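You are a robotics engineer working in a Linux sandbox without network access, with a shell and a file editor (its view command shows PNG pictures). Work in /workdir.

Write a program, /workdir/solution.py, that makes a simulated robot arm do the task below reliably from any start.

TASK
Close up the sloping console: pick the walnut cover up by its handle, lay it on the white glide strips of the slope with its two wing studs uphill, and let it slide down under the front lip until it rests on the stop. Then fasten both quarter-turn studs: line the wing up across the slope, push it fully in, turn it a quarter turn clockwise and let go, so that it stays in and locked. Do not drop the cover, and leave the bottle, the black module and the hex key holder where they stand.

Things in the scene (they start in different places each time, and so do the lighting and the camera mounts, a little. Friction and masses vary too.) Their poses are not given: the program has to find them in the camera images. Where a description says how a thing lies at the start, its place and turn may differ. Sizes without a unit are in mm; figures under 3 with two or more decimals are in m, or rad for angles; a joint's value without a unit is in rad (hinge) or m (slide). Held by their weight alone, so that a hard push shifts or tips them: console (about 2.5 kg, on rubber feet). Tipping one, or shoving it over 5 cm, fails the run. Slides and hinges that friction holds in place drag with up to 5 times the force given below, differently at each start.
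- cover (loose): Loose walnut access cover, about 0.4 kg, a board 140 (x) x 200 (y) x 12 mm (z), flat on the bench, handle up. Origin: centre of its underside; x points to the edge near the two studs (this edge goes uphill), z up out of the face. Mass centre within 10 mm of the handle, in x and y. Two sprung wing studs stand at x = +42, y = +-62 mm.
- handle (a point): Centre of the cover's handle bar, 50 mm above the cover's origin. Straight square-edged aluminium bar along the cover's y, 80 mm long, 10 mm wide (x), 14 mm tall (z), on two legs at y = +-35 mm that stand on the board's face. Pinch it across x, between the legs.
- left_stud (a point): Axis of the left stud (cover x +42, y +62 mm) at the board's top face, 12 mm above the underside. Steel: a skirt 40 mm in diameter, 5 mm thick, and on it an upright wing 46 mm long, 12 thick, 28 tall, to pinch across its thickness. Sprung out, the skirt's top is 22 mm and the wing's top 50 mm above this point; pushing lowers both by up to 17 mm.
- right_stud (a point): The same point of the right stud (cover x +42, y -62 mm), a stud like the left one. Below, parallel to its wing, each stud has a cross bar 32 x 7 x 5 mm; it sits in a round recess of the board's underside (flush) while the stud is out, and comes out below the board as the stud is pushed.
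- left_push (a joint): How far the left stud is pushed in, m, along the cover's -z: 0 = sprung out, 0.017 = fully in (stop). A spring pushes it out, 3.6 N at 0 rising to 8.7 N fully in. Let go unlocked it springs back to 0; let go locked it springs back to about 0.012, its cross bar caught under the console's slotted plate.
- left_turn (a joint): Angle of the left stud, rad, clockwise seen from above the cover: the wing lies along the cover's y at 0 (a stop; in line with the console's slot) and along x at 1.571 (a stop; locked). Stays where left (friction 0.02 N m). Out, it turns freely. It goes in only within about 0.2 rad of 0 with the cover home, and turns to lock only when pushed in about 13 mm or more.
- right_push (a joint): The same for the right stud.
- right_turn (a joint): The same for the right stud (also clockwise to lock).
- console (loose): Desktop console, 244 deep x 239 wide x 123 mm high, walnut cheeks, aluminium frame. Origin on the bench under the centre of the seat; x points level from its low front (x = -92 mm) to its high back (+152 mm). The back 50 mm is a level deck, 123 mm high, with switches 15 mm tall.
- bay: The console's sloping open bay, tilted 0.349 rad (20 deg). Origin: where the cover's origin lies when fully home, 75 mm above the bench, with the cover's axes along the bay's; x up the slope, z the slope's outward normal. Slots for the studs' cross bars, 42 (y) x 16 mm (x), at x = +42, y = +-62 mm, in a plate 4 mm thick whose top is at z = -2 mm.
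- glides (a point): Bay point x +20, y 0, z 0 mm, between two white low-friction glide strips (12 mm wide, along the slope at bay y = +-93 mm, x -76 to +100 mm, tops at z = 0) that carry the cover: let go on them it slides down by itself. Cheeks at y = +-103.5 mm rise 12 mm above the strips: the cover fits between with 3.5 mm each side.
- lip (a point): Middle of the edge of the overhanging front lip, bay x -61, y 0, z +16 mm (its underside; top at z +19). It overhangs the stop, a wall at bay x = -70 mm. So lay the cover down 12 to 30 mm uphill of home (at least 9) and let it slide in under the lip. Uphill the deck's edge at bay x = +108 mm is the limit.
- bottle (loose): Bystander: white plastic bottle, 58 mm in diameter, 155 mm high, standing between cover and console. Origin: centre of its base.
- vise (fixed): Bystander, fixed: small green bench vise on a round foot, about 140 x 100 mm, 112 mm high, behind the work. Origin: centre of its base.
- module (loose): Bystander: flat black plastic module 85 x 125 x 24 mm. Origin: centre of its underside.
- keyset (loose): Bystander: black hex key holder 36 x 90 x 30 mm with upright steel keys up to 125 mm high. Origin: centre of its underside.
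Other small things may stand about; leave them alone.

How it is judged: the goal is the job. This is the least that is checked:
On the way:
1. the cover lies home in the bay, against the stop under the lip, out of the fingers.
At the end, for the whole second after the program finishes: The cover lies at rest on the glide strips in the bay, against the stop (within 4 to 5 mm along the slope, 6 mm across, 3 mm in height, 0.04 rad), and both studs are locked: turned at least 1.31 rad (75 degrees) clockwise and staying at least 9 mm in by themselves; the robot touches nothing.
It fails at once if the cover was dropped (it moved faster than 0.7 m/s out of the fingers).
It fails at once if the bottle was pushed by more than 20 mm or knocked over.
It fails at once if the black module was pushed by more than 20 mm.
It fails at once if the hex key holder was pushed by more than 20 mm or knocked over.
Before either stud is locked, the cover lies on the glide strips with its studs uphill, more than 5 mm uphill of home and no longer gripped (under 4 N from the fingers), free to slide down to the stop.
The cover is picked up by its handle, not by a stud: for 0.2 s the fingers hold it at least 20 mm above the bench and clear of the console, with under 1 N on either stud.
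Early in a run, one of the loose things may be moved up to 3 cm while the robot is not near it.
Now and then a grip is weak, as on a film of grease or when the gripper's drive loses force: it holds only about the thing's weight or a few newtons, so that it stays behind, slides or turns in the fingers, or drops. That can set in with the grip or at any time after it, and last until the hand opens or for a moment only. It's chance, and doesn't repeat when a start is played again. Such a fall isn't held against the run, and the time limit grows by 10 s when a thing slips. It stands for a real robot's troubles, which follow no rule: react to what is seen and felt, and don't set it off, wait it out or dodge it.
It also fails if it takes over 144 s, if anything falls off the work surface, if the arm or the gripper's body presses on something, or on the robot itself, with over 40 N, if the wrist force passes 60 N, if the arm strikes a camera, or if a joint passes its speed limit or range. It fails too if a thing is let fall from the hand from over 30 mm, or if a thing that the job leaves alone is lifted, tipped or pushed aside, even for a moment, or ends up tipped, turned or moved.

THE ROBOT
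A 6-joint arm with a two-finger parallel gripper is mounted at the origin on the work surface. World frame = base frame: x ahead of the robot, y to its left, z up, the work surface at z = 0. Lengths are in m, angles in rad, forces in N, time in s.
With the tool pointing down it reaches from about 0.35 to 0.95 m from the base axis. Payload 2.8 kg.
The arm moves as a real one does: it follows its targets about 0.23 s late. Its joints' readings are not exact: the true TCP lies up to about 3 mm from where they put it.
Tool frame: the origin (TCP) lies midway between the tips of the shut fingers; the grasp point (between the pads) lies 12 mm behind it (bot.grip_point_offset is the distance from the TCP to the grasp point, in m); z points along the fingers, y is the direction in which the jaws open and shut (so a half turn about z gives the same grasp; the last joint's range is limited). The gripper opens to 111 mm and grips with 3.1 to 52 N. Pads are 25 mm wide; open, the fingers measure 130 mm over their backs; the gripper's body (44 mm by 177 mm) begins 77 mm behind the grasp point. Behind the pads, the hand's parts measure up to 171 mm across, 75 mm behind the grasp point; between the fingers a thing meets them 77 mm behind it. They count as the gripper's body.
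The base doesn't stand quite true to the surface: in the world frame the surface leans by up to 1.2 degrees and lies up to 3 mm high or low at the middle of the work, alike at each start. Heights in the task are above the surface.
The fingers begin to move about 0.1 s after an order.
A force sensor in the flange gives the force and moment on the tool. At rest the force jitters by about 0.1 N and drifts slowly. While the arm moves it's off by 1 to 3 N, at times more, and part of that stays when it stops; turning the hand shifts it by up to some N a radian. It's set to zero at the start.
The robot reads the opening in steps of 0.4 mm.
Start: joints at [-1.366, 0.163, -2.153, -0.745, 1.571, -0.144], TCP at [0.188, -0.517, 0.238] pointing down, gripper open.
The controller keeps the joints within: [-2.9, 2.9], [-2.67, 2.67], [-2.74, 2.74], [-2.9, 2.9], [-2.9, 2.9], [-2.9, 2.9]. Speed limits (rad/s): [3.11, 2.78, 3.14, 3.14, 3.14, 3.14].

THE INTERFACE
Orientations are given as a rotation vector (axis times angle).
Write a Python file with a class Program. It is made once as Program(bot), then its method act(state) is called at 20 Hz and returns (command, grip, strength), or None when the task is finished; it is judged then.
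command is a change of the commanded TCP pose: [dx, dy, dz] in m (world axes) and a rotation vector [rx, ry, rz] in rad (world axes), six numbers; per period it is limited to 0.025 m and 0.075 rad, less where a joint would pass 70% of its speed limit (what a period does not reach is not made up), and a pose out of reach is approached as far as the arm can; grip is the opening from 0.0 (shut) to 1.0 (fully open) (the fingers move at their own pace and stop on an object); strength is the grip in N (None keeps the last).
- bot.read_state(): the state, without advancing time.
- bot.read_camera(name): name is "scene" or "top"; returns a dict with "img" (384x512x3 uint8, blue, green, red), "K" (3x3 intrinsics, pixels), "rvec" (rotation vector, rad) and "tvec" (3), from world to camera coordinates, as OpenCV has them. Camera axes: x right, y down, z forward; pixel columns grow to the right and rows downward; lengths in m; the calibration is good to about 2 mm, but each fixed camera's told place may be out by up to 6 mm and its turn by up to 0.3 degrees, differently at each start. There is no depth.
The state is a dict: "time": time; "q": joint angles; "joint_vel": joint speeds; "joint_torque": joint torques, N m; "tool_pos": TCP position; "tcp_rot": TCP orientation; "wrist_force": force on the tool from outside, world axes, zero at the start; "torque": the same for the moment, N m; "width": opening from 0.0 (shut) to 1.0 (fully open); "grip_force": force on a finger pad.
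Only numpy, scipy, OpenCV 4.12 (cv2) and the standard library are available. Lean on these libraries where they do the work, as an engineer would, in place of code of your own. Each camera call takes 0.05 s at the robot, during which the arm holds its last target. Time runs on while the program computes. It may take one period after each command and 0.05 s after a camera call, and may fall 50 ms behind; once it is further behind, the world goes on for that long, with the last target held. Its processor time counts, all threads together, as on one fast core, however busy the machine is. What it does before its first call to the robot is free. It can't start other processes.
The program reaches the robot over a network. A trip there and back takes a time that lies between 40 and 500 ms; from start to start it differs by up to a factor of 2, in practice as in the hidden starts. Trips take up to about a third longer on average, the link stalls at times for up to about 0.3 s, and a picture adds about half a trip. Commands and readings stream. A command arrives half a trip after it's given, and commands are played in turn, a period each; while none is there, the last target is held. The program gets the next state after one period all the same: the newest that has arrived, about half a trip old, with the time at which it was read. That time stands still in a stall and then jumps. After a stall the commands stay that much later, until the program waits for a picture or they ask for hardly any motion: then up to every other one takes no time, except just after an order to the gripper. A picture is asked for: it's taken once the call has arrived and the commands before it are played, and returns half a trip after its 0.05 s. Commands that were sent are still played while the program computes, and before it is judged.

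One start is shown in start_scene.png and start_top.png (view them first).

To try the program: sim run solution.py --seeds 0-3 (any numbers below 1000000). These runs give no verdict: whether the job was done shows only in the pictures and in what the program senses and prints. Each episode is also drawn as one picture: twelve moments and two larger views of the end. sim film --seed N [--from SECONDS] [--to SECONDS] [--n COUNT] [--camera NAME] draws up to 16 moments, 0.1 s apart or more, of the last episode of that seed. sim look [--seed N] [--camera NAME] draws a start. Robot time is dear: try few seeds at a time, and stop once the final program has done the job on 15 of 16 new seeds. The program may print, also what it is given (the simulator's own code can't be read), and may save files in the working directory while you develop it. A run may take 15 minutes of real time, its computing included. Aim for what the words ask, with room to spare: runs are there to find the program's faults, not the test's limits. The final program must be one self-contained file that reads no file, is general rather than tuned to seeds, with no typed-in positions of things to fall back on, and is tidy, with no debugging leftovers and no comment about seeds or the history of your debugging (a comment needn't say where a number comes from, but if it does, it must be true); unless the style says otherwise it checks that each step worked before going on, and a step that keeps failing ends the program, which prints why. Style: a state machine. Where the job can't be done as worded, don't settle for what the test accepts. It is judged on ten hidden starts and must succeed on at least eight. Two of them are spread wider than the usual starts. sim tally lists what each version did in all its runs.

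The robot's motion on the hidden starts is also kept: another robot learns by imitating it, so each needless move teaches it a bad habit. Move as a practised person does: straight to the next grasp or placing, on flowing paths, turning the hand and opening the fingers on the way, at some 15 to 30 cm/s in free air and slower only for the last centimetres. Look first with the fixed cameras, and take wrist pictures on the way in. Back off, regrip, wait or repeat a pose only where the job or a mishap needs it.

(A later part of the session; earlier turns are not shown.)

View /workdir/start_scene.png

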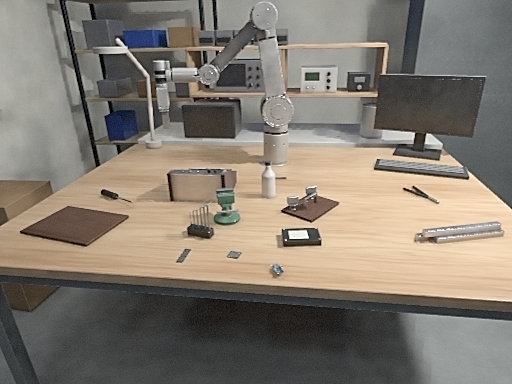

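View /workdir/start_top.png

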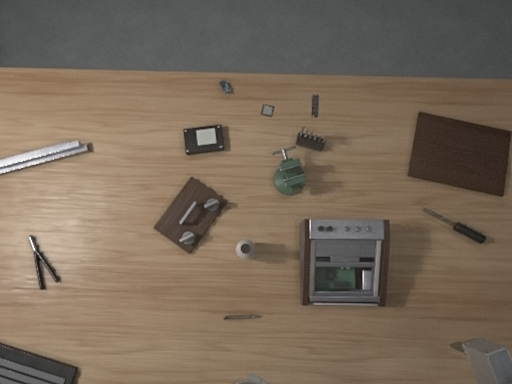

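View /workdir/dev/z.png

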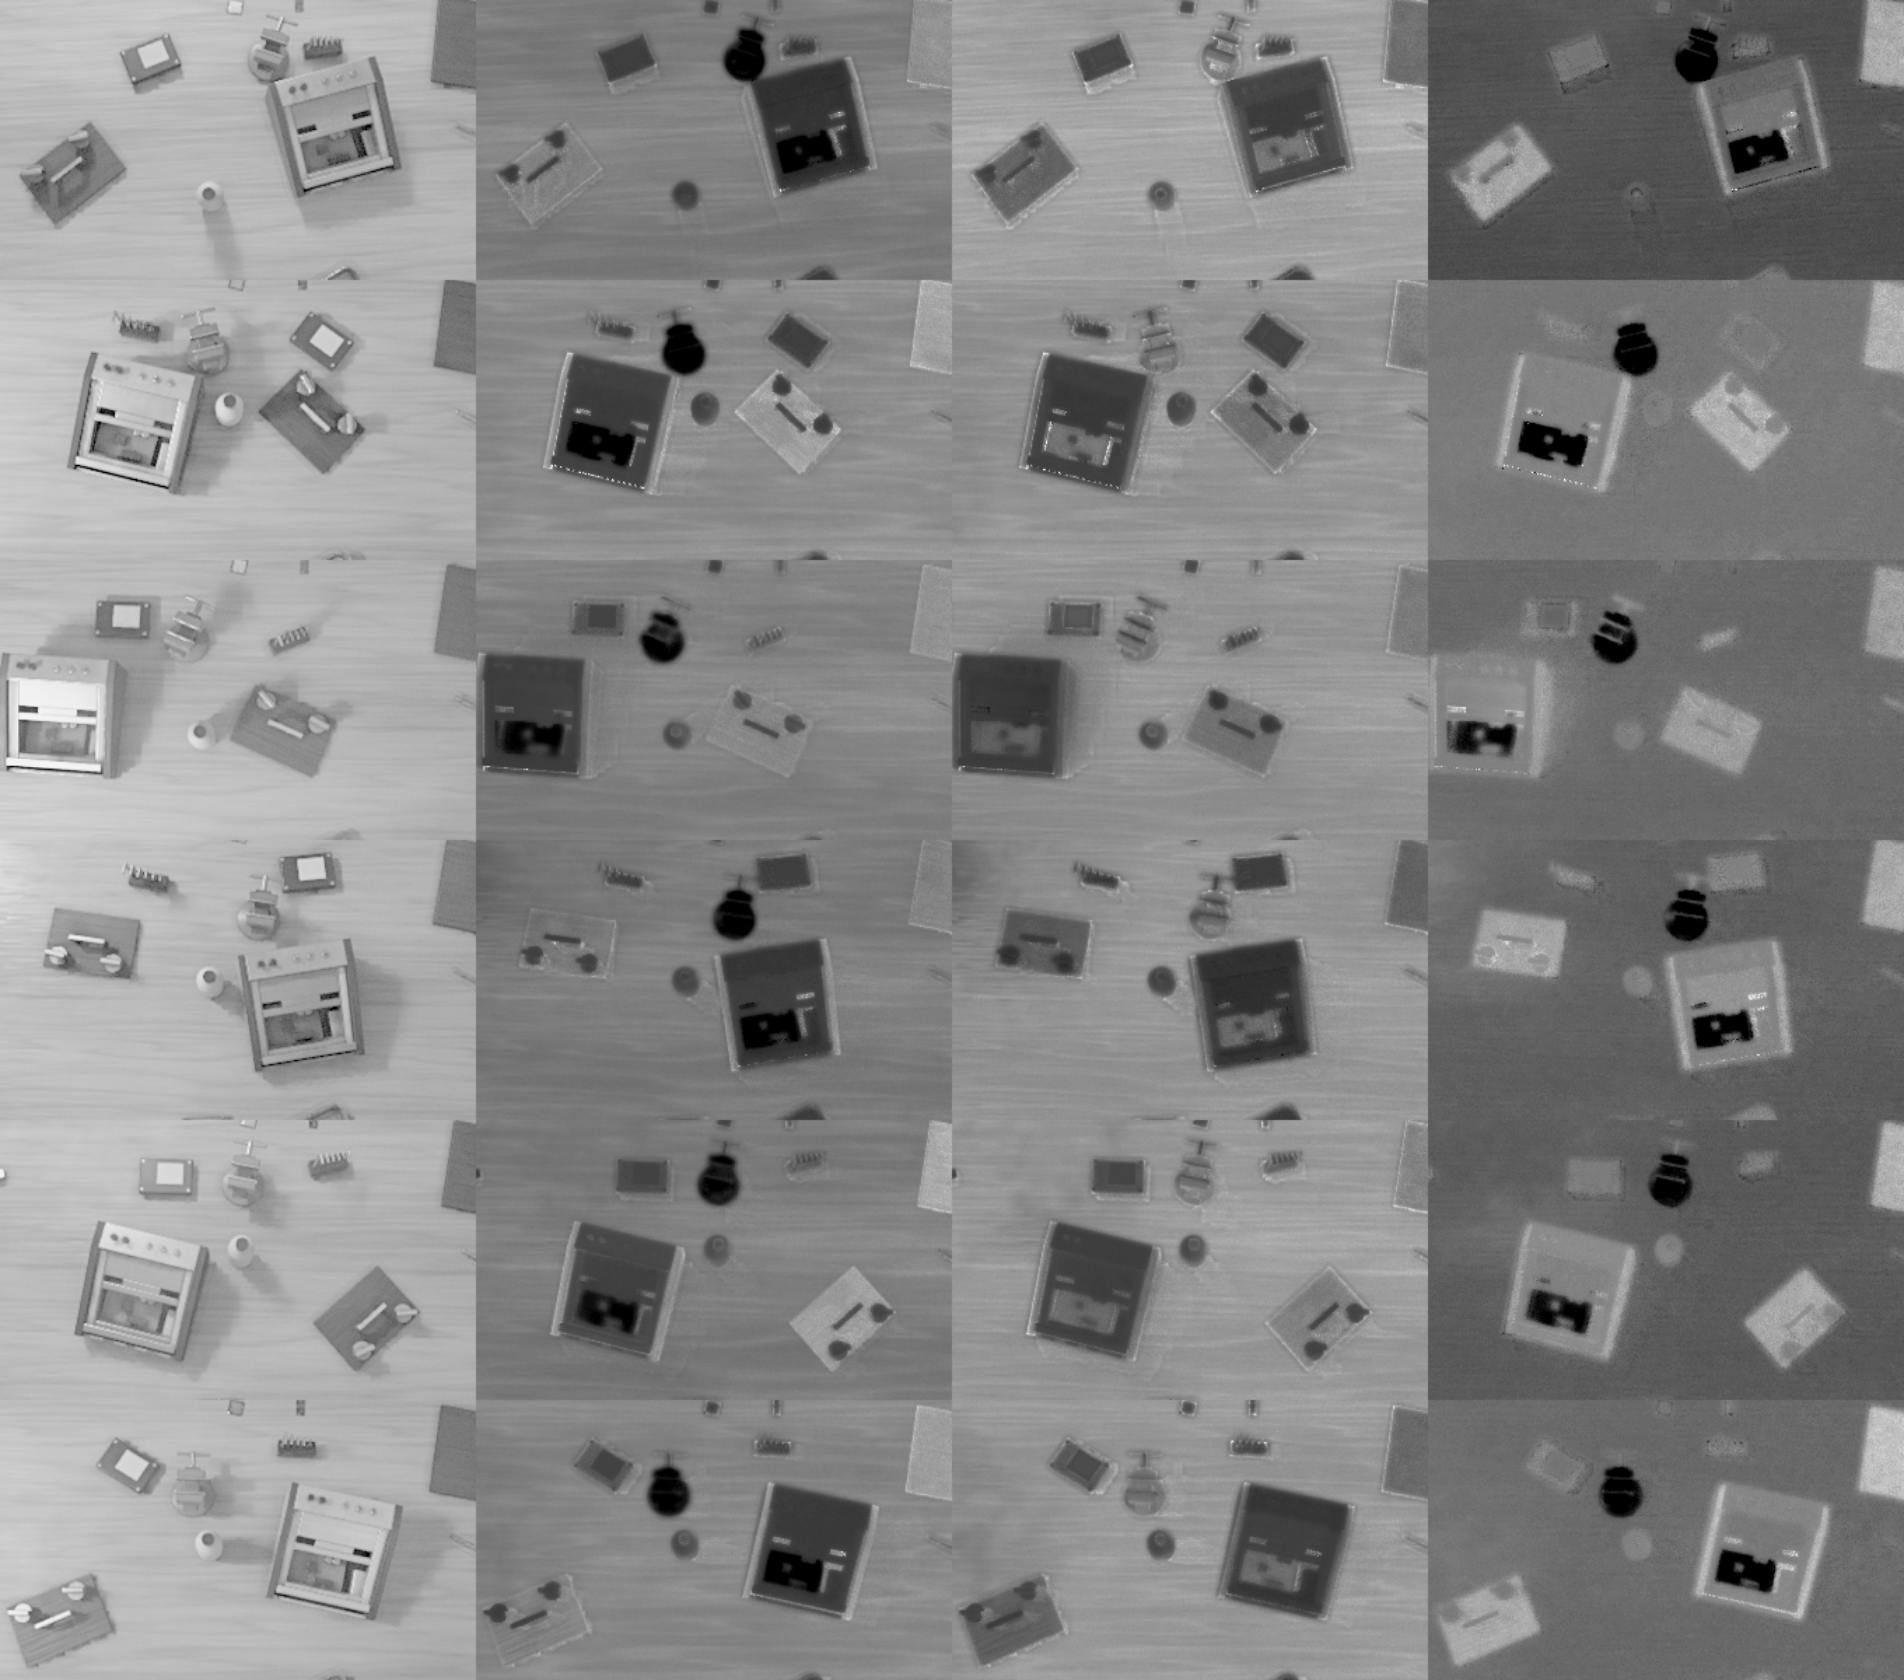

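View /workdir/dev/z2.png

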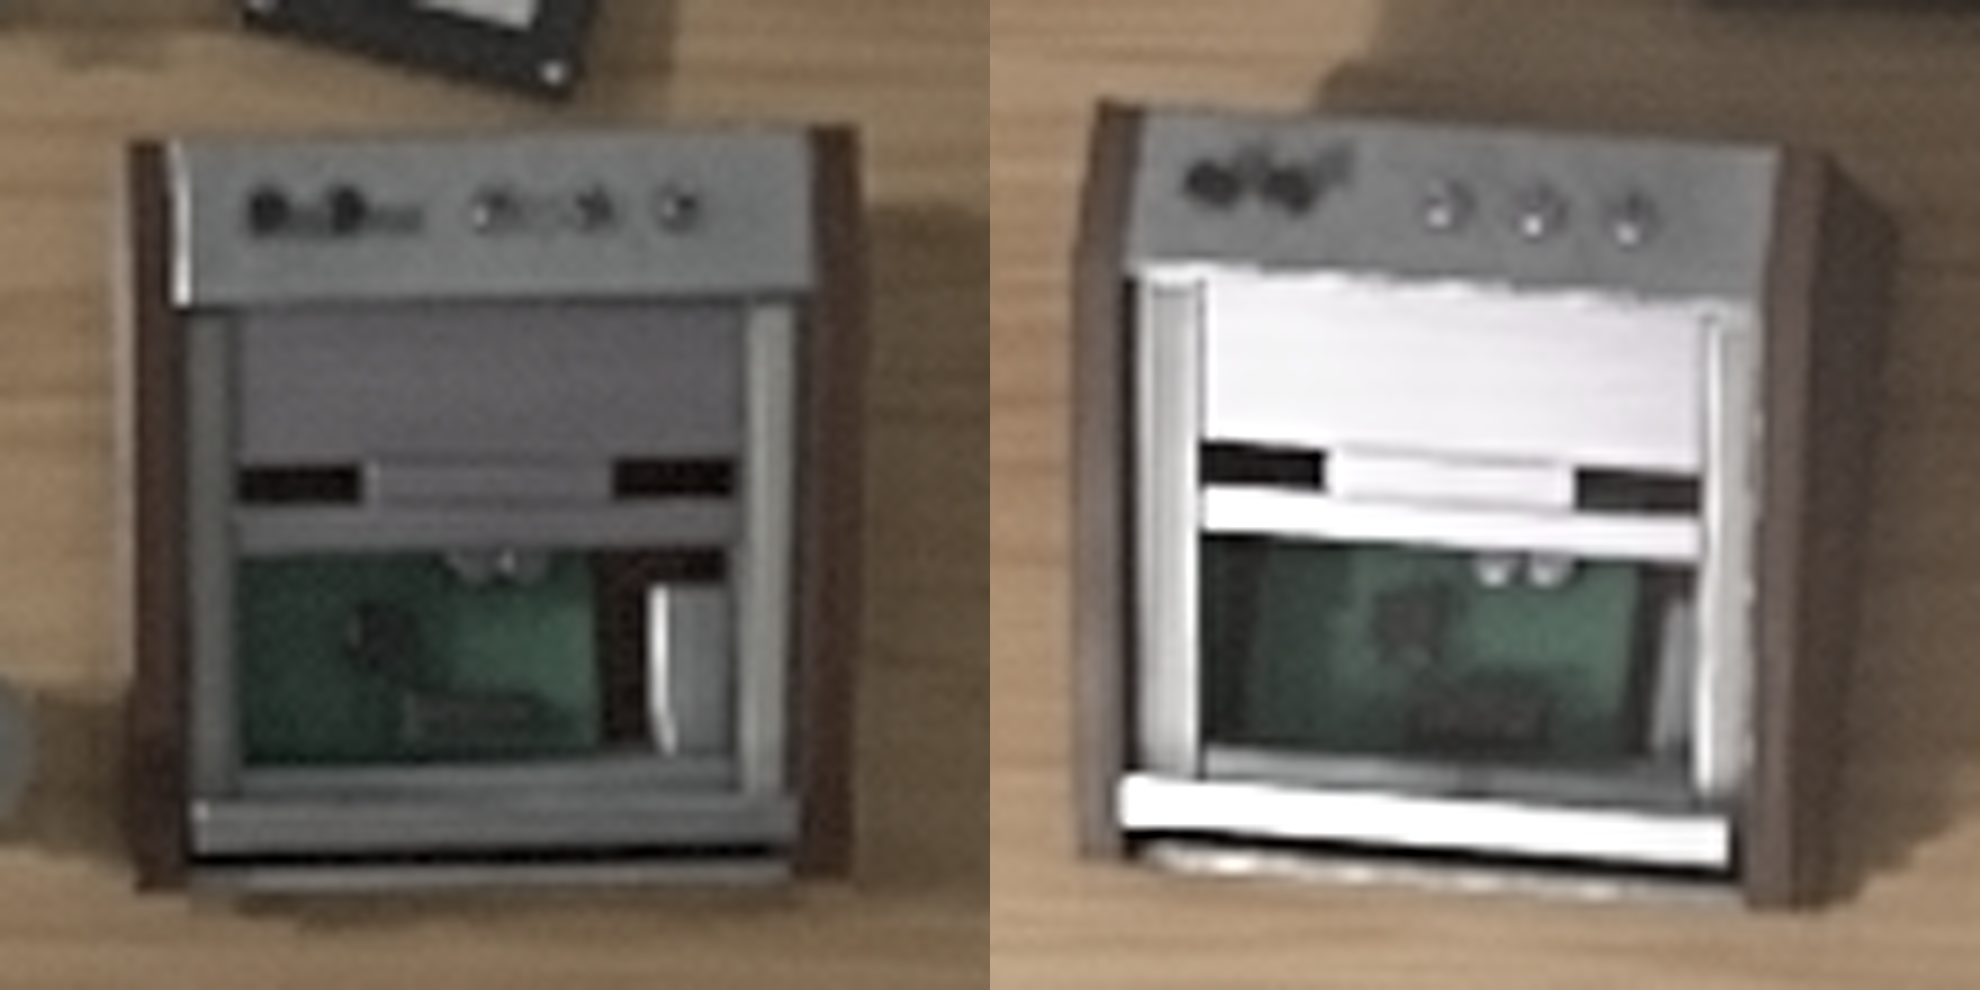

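```bash
cd /workdir; cat > dev/vis.py <<'E'
import cv2
import numpy as np
from scipy.ndimage import map_coordinates
from scipy.spatial.transform import Rotation as Rot
cv2.setNumThreads(1)
MM = 1e-3

class Pose:
    def __init__(self, p=(0, 0, 0), R=None):
        self.p = np.array(p, float)
        self.R = np.eye(3) if R is None else np.array(R, float)
    def __matmul__(self, o):
        return Pose(self(o.p), self.R @ o.R)
    def __call__(self, pts):
        return np.asarray(pts) @ self.R.T + self.p
    def inv(self):
        return Pose(-self.R.T @ self.p, self.R.T)
    @property
    def yaw(self):
        return np.arctan2(self.R[1, 0], self.R[0, 0])

def turn(axis, a):
    return Rot.from_euler(axis, a).as_matrix()
def flat(x, y, yaw, z=0.):
    return Pose((x, y, z), turn('z', yaw))
BAY = Pose((0, 0, .075), turn('y', -0.349))
BENCH = Pose()

class View:
    def __init__(self, shot):
        self.K = shot['K']
        self.cam = Pose(shot['tvec'], cv2.Rodrigues(shot['rvec'])[0])
        self.eye = self.cam.inv().p
        self.img = shot['img']
        f = shot['img'].astype(np.float32)
        self.grey = cv2.cvtColor(f, cv2.COLOR_BGR2GRAY)
        b, g, r = cv2.split(np.log(f + 6))
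        self.tone = cv2.merge([0.3 * g, r - g, g - b])
    def project(self, pts):
        q = self.cam(pts) @ self.K.T
        return q[..., :2] / q[..., 2:]
    def sample(self, img, uv):
        return map_coordinates(img, [uv[..., 1], uv[..., 0]], order=1, mode='nearest')
    def rectify(self, img, plane, lo, hi, step, flags=cv2.INTER_LINEAR):
        """columns along plane x, rows along plane y"""
        c = self.cam @ plane
        H = self.K @ np.c_[c.R[:, 0] * step, c.R[:, 1] * step, c([lo[0], lo[1], 0])]
        size = tuple(int(round((h - l) / step)) + 1 for l, h in zip(lo, hi))
        return cv2.warpPerspective(img, H, size, flags=flags | cv2.WARP_INVERSE_MAP, borderMode=cv2.BORDER_REPLICATE)

WOOD, WALNUT, METAL, BOARD, HOLE = (1.45,.24,.33), (1.2,.28,.12), (1.45,.0,.03), (1.2,-.3,.15), (1.0,.1,.05)
def rect(x0,x1,y0,y1): return np.array([[x0,y0],[x1,y0],[x1,y1],[x0,y1]],float)
def disc(x,y,r):
    a=np.linspace(0,2*np.pi,12,endpoint=False); return np.c_[x+r*np.cos(a),y+r*np.sin(a)]
COVER_LOOK=[(rect(-70,70,-100,100),WALNUT),(rect(-5,5,-40,40),METAL),(disc(42,62,20),METAL),(disc(42,-62,20),METAL)]
CONSOLE_LOOK=[(rect(-92,152,-120,120),WALNUT),(rect(-88,152,-103,103),METAL),(rect(-52,18,-83,83),HOLE),(rect(-52,18,-40,83),BOARD),(rect(32,47,41,83),HOLE),(rect(32,47,-83,-41),HOLE)]

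def search(view, look, height, yaws, lo=(.2,-.65), hi=(1.0,.65), step=.007):
    plan = view.rectify(cv2.GaussianBlur(view.tone,(0,0),1), BENCH @ Pose((0,0,height)), lo, hi, step)
    outline=look[0][0]; mid=outline.mean(0)
    half=int(np.linalg.norm(outline-mid,axis=1).max()*MM/step)+1
    best=(-1,None)
    for yaw in yaws:
        R=turn('z',yaw)[:2,:2]
        t=np.full((3*(2*half+1),)*2+(3,),WOOD,np.float32)
        for poly,tone in look:
            cv2.fillConvexPoly(t,np.round((((poly-mid)@R.T*MM/step+half)*3+1)*16).astype(np.int32),tone,shift=4)
        t=cv2.resize(t,(2*half+1,)*2,interpolation=cv2.INTER_AREA)
        _,s,_,at=cv2.minMaxLoc(cv2.matchTemplate(plan,t,cv2.TM_CCOEFF_NORMED))
        if s>best[0]:
            best=(s,BENCH@flat(*(np.add(lo,(np.array(at)+half)*step)-R@mid*MM),yaw))
    return best

class Edges:
    """segments (a,b,pol): walking from a to b seen from above, pol=+1: left is brighter"""
    def __init__(self, segs, gap=5.):
        P,D,S,I=[],[],[],[]
        for i,(a,b,s) in enumerate(segs):
            a,b=np.array(a,float),np.array(b,float)
            n=max(1,int(np.linalg.norm(b-a)/gap))
            P.append(a+(b-a)*((np.arange(n)+.5)/n)[:,None]); D+= [(b-a)/np.linalg.norm(b-a)]*n; S+=[s]*n; I+=[i]*n
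        self.P,self.D,self.S,self.I=np.vstack(P)*MM,np.array(D),np.array(S),np.array(I)

def measure(view,P,D,S,reach):
    uv=view.project(P); t=view.project(P+D*MM)-uv; t/=np.linalg.norm(t,axis=1,keepdims=True)
    n=np.c_[t[:,1],-t[:,0]]
    s=np.arange(-reach-.75,reach+.76,.25)
    prof=sum(view.sample(view.grey,uv[:,None]+n[:,None]*s[:,None]+k*t[:,None]) for k in(-.6,.6))/2
    g=(prof[:,4:]-prof[:,:-4]); s=s[2:-2]
    g=np.where(S[:,None]==0,abs(g),g*S[:,None])
    k=np.argmax(g[:,1:-1]*np.exp(-.5*(s[1:-1]/reach)**2),1)+1; r=np.arange(len(k))
    w=np.maximum(g-.5*g[r,k][:,None],0)*(abs(s-s[k][:,None])<1.3)
    off=(w*s).sum(1)/(w.sum(1)+1e-6)
    ok=(g[r,k]>5)&(g[r,k]>=np.maximum(g[:,0],g[:,-1]))
    return uv,n,off,ok*np.minimum(g[r,k]/15,1)

def nudge(pose,d):
    return pose@Pose(d[:3],Rot.from_rotvec(d[3:]).as_matrix())

def fit(view,edges,pose,free=(0,1,5),reaches=(4,3,2,1.5,1.5),dbg=None):
    free=list(free)
    for reach in reaches:
        uv,n,off,w0=measure(view,pose(edges.P),edges.D@pose.R.T,edges.S,reach)
        J=np.array([((view.project(nudge(pose,np.eye(6)[i]*1e-4)(edges.P))-uv)*n).sum(1)/1e-4 for i in free]).T
        x=np.zeros(len(free))
        for _ in range(5):
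            w=np.sqrt(w0/(1+((off-J@x)/(.25*reach))**2))
            x=np.linalg.lstsq(J*w[:,None],off*w,rcond=None)[0]
        d=np.zeros(6); d[free]=x; pose=nudge(pose,d)
    res=off-J@x
    if dbg is not None: dbg.update(res=res,w=w0,uv=uv,n=n,off=off)
    return pose,np.mean((abs(res)<.6)&(w0>0))

def loop(x0,x1,y0,y1,z,s):
    c=[(x0,y0,z),(x1,y0,z),(x1,y1,z),(x0,y1,z)]
    return [(c[i],c[(i+1)%4],s) for i in range(4)]
def inbay(segs): return [(BAY(np.array(a)*MM)/MM,BAY(np.array(b)*MM)/MM,s) for a,b,s in segs]
CONSOLE_EDGES=Edges(inbay(loop(34,50,41,83,-2,-1)+loop(34,50,-83,-41,-2,-1)+[((-70,103.5,12),(100,103.5,12),-1),((-70,-103.5,12),(100,-103.5,12),1)])
   +[((102,103.5,123),(150,103.5,123),-1),((102,-103.5,123),(150,-103.5,123),1)],4)
COVER_EDGES=Edges(loop(-70,70,-100,100,12,-1)+loop(-5,5,-40,40,57,1),4)
E
cat > dev/t1.py <<'E'
import pickle,glob,time
from vis import *
ds=[pickle.load(open(f,'rb')) for f in sorted(glob.glob('data/g*.pkl'))]
A=[];B=[];C=[];out=[]
for d in ds:
    v=View(d['top'][0]); t=time.process_time()
    s1,c=search(v,COVER_LOOK,.02,np.radians(np.arange(0,360,10)))
    s2,k=search(v,CONSOLE_LOOK,.09,np.radians(np.arange(-60,61,6)));t1=time.process_time()
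    c2,q1=fit(v,COVER_EDGES,c); k2,q2=fit(v,CONSOLE_EDGES,k)
    print('%.2f %.2f'%(s1,q1),c2.p.round(3),round(c2.yaw,2),((c2.p-c.p)*1e3).round(),'| %.2f %.2f'%(s2,q2),k2.p.round(3),round(k2.yaw,2),((k2.p-k.p)*1e3).round(),round(t1-t,2),round(time.process_time()-t1,2))
    A.append(v.rectify(v.img,k2@BAY,(-.12,-.14),(.19,.14),.0005,cv2.INTER_CUBIC))
    C.append(v.rectify(v.img,k2@BAY@Pose((0,0,.019)),(-.12,-.14),(.19,.14),.0005,cv2.INTER_CUBIC))
    out.append(v.rectify(v.img,k2@Pose((0,0,.123)),(-.12,-.14),(.19,.14),.0005,cv2.INTER_CUBIC))
    B.append(v.rectify(v.img,c2@Pose((0,0,.062)),(-.09,-.12),(.09,.12),.0007,cv2.INTER_CUBIC))
cv2.imwrite('dev/z.png',np.hstack([np.mean(x,0) for x in (A,C,out)]).astype(np.uint8))
cv2.imwrite('dev/z2.png',np.vstack([np.hstack(B[i*7:i*7+7]) for i in range(2)]+[np.hstack(B[13:20])]))
E
python3 dev/t1.py
```

View /workdir/dev/z.png

View /workdir/dev/z2.png

```text
0.82 0.61 [0.522 0.358 0.   ] 0.63 [ 0. -0.  0.] | 0.78 0.49 [ 0.558 -0.242  0.   ] 0.23 [ 2. -6.  0.] 0.21 0.01
0.82 0.83 [0.563 0.15  0.   ] 0.08 [-1.  2.  0.] | 0.81 0.66 [ 0.506 -0.181  0.   ] 0.06 [-0. -7.  0.] 0.19 0.01
0.79 0.85 [ 0.58  -0.205  0.   ] -0.79 [-5.  4.  0.] | 0.72 0.65 [0.538 0.191 0.   ] -0.26 [-3.  2.  0.] 0.19 0.01
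0.84 0.75 [ 0.555 -0.143  0.   ] 0.36 [-2.  3.  0.] | 0.84 0.62 [0.46  0.237 0.   ] -0.21 [-4.  6.  0.] 0.19 0.01
0.78 0.60 [0.524 0.255 0.   ] -2.62 [2. 2. 0.] | 0.78 0.65 [ 0.526 -0.319  0.   ] -0.1 [-1. -8.  0.] 0.19 0.01
0.88 0.72 [ 0.518 -0.31   0.   ] 2.11 [-4.  4.  0.] | 0.81 0.60 [0.461 0.238 0.   ] -0.23 [-4.  7.  0.] 0.2 0.01
0.80 0.72 [0.551 0.204 0.   ] -0.45 [1. 0. 0.] | 0.77 0.57 [ 0.561 -0.184  0.   ] -0.13 [-1. -2.  0.] 0.2 0.01
0.85 0.59 [ 0.518 -0.144  0.   ] -0.41 [-4.  2.  0.] | 0.70 0.62 [0.507 0.343 0.   ] -0.06 [ 1. -1.  0.] 0.2 0.01
0.77 0.80 [0.607 0.158 0.   ] -2.24 [ 1. -4.  0.] | 0.80 0.73 [ 0.457 -0.241  0.   ] 0.15 [-0. -1.  0.] 0.19 0.01
0.88 0.92 [ 0.438 -0.357  0.   ] -1.92 [0. 6. 0.] | 0.80 0.61 [0.479 0.195 0.   ] -0.19 [1. 2. 0.] 0.19 0.01
0.79 0.91 [ 0.487 -0.353  0.   ] -1.23 [ 0. 10.  0.] | 0.77 0.66 [0.474 0.337 0.   ] 0.14 [-5.  6.  0.] 0.18 0.01
0.87 0.92 [ 0.553 -0.279  0.   ] 2.72 [-4. -0.  0.] | 0.78 0.64 [0.556 0.294 0.   ] -0.24 [-0.  7.  0.] 0.18 0.01
0.79 0.62 [0.425 0.337 0.   ] -1.73 [ 1. -0.  0.] | 0.83 0.62 [ 0.521 -0.198  0.   ] -0.11 [1. 1. 0.] 0.18 0.01
0.83 0.62 [0.542 0.213 0.   ] -3.09 [-1.  2.  0.] | 0.83 0.66 [ 0.44  -0.344  0.   ] -0.15 [-3. -8.  0.] 0.18 0.01
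0.77 0.69 [0.638 0.303 0.   ] 3.02 [-3.  1.  0.] | 0.81 0.65 [ 0.471 -0.179  0.   ] 0.2 [-0. -9.  0.] 0.18 0.01
0.82 0.94 [ 0.44  -0.304  0.   ] -2.41 [2. 3. 0.] | 0.81 0.60 [0.458 0.204 0.   ] -0.24 [0. 7. 0.] 0.2 0.01
0.86 0.69 [ 0.479 -0.31   0.   ] 1.1 [-1.  4.  0.] | 0.80 0.71 [0.484 0.254 0.   ] -0.08 [-1.  8.  0.] 0.19 0.01
0.76 0.61 [0.541 0.308 0.   ] -1.57 [-2. -1.  0.] | 0.83 0.57 [ 0.561 -0.286  0.   ] -0.06 [-2. -3.  0.] 0.2 0.01
0.80 0.78 [0.464 0.355 0.   ] -0.79 [ 5. -3.  0.] | 0.83 0.60 [ 0.424 -0.313  0.   ] -0.19 [-6. -6.  0.] 0.19 0.01
0.78 0.56 [0.411 0.364 0.   ] 0.4 [ 1. -1.  0.] | 0.85 0.62 [ 0.527 -0.236  0.   ] -0.2 [-1. -5.  0.] 0.19 0.01
```

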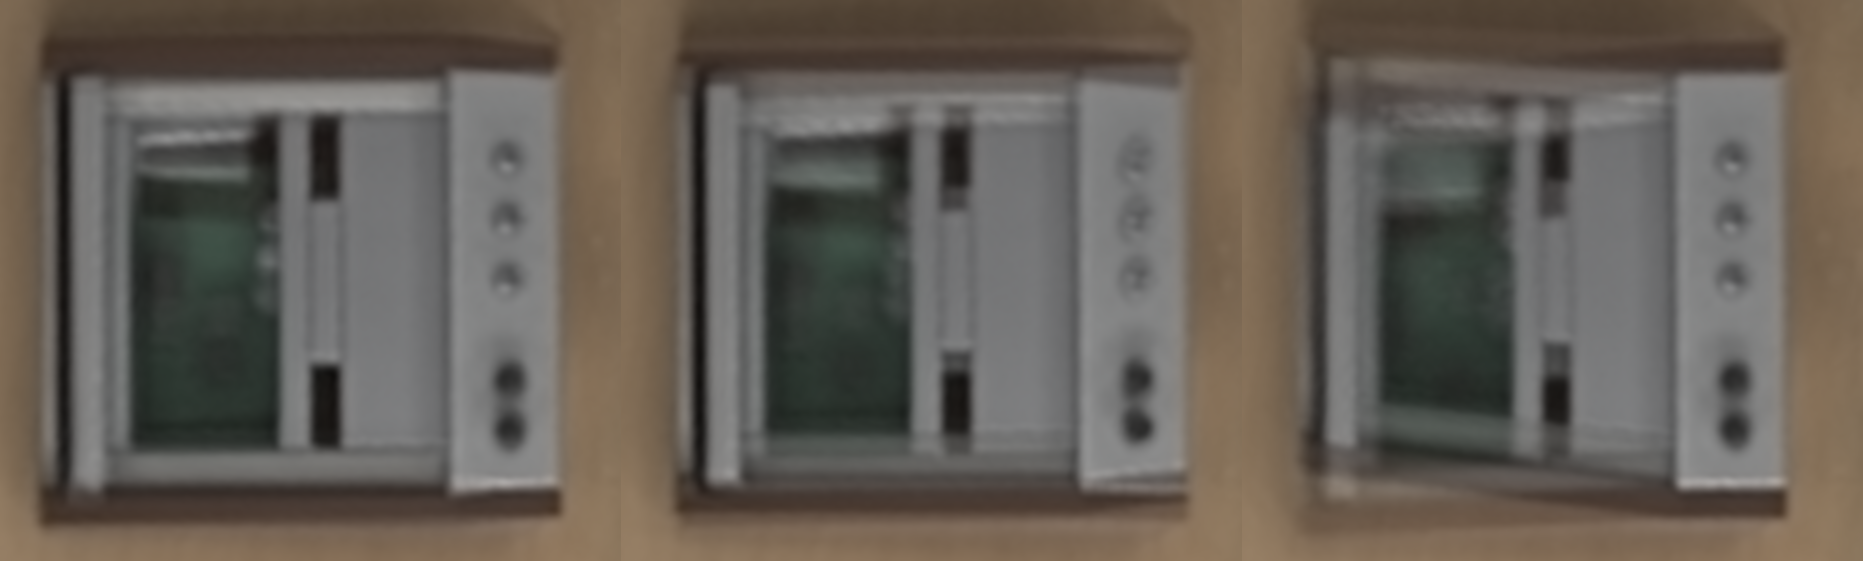

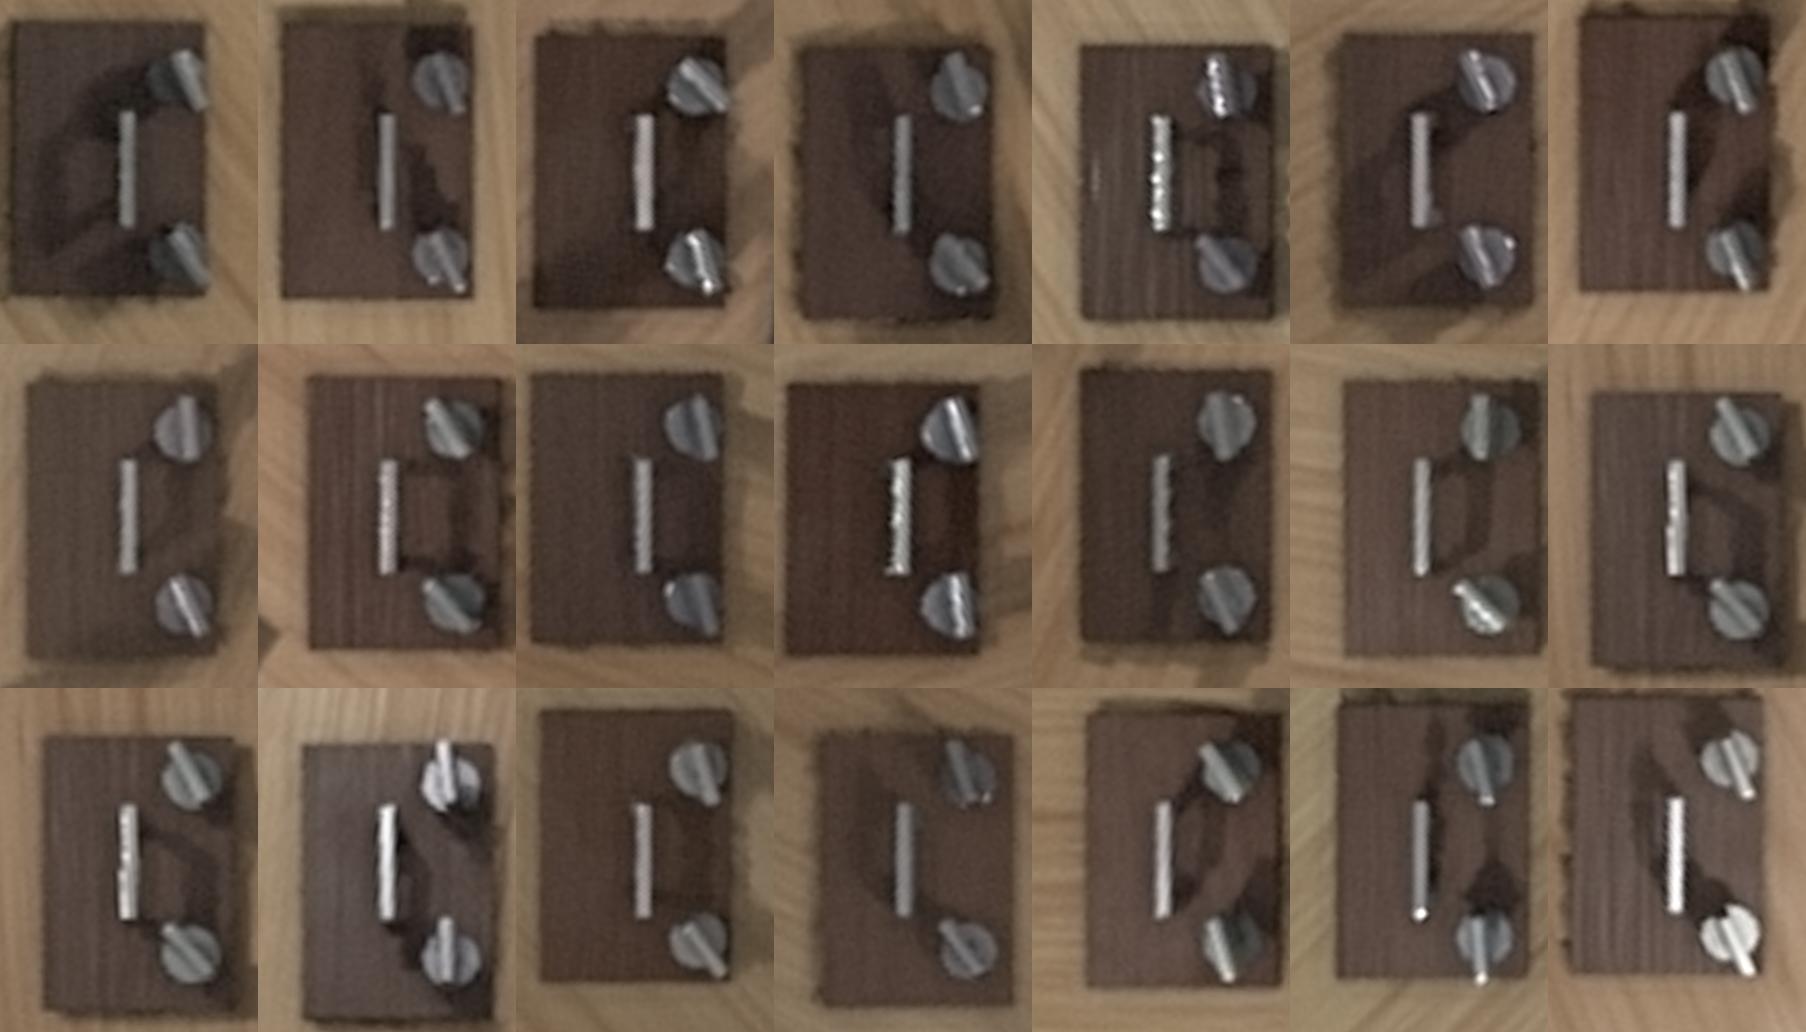

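View /workdir/pics/look_1.png

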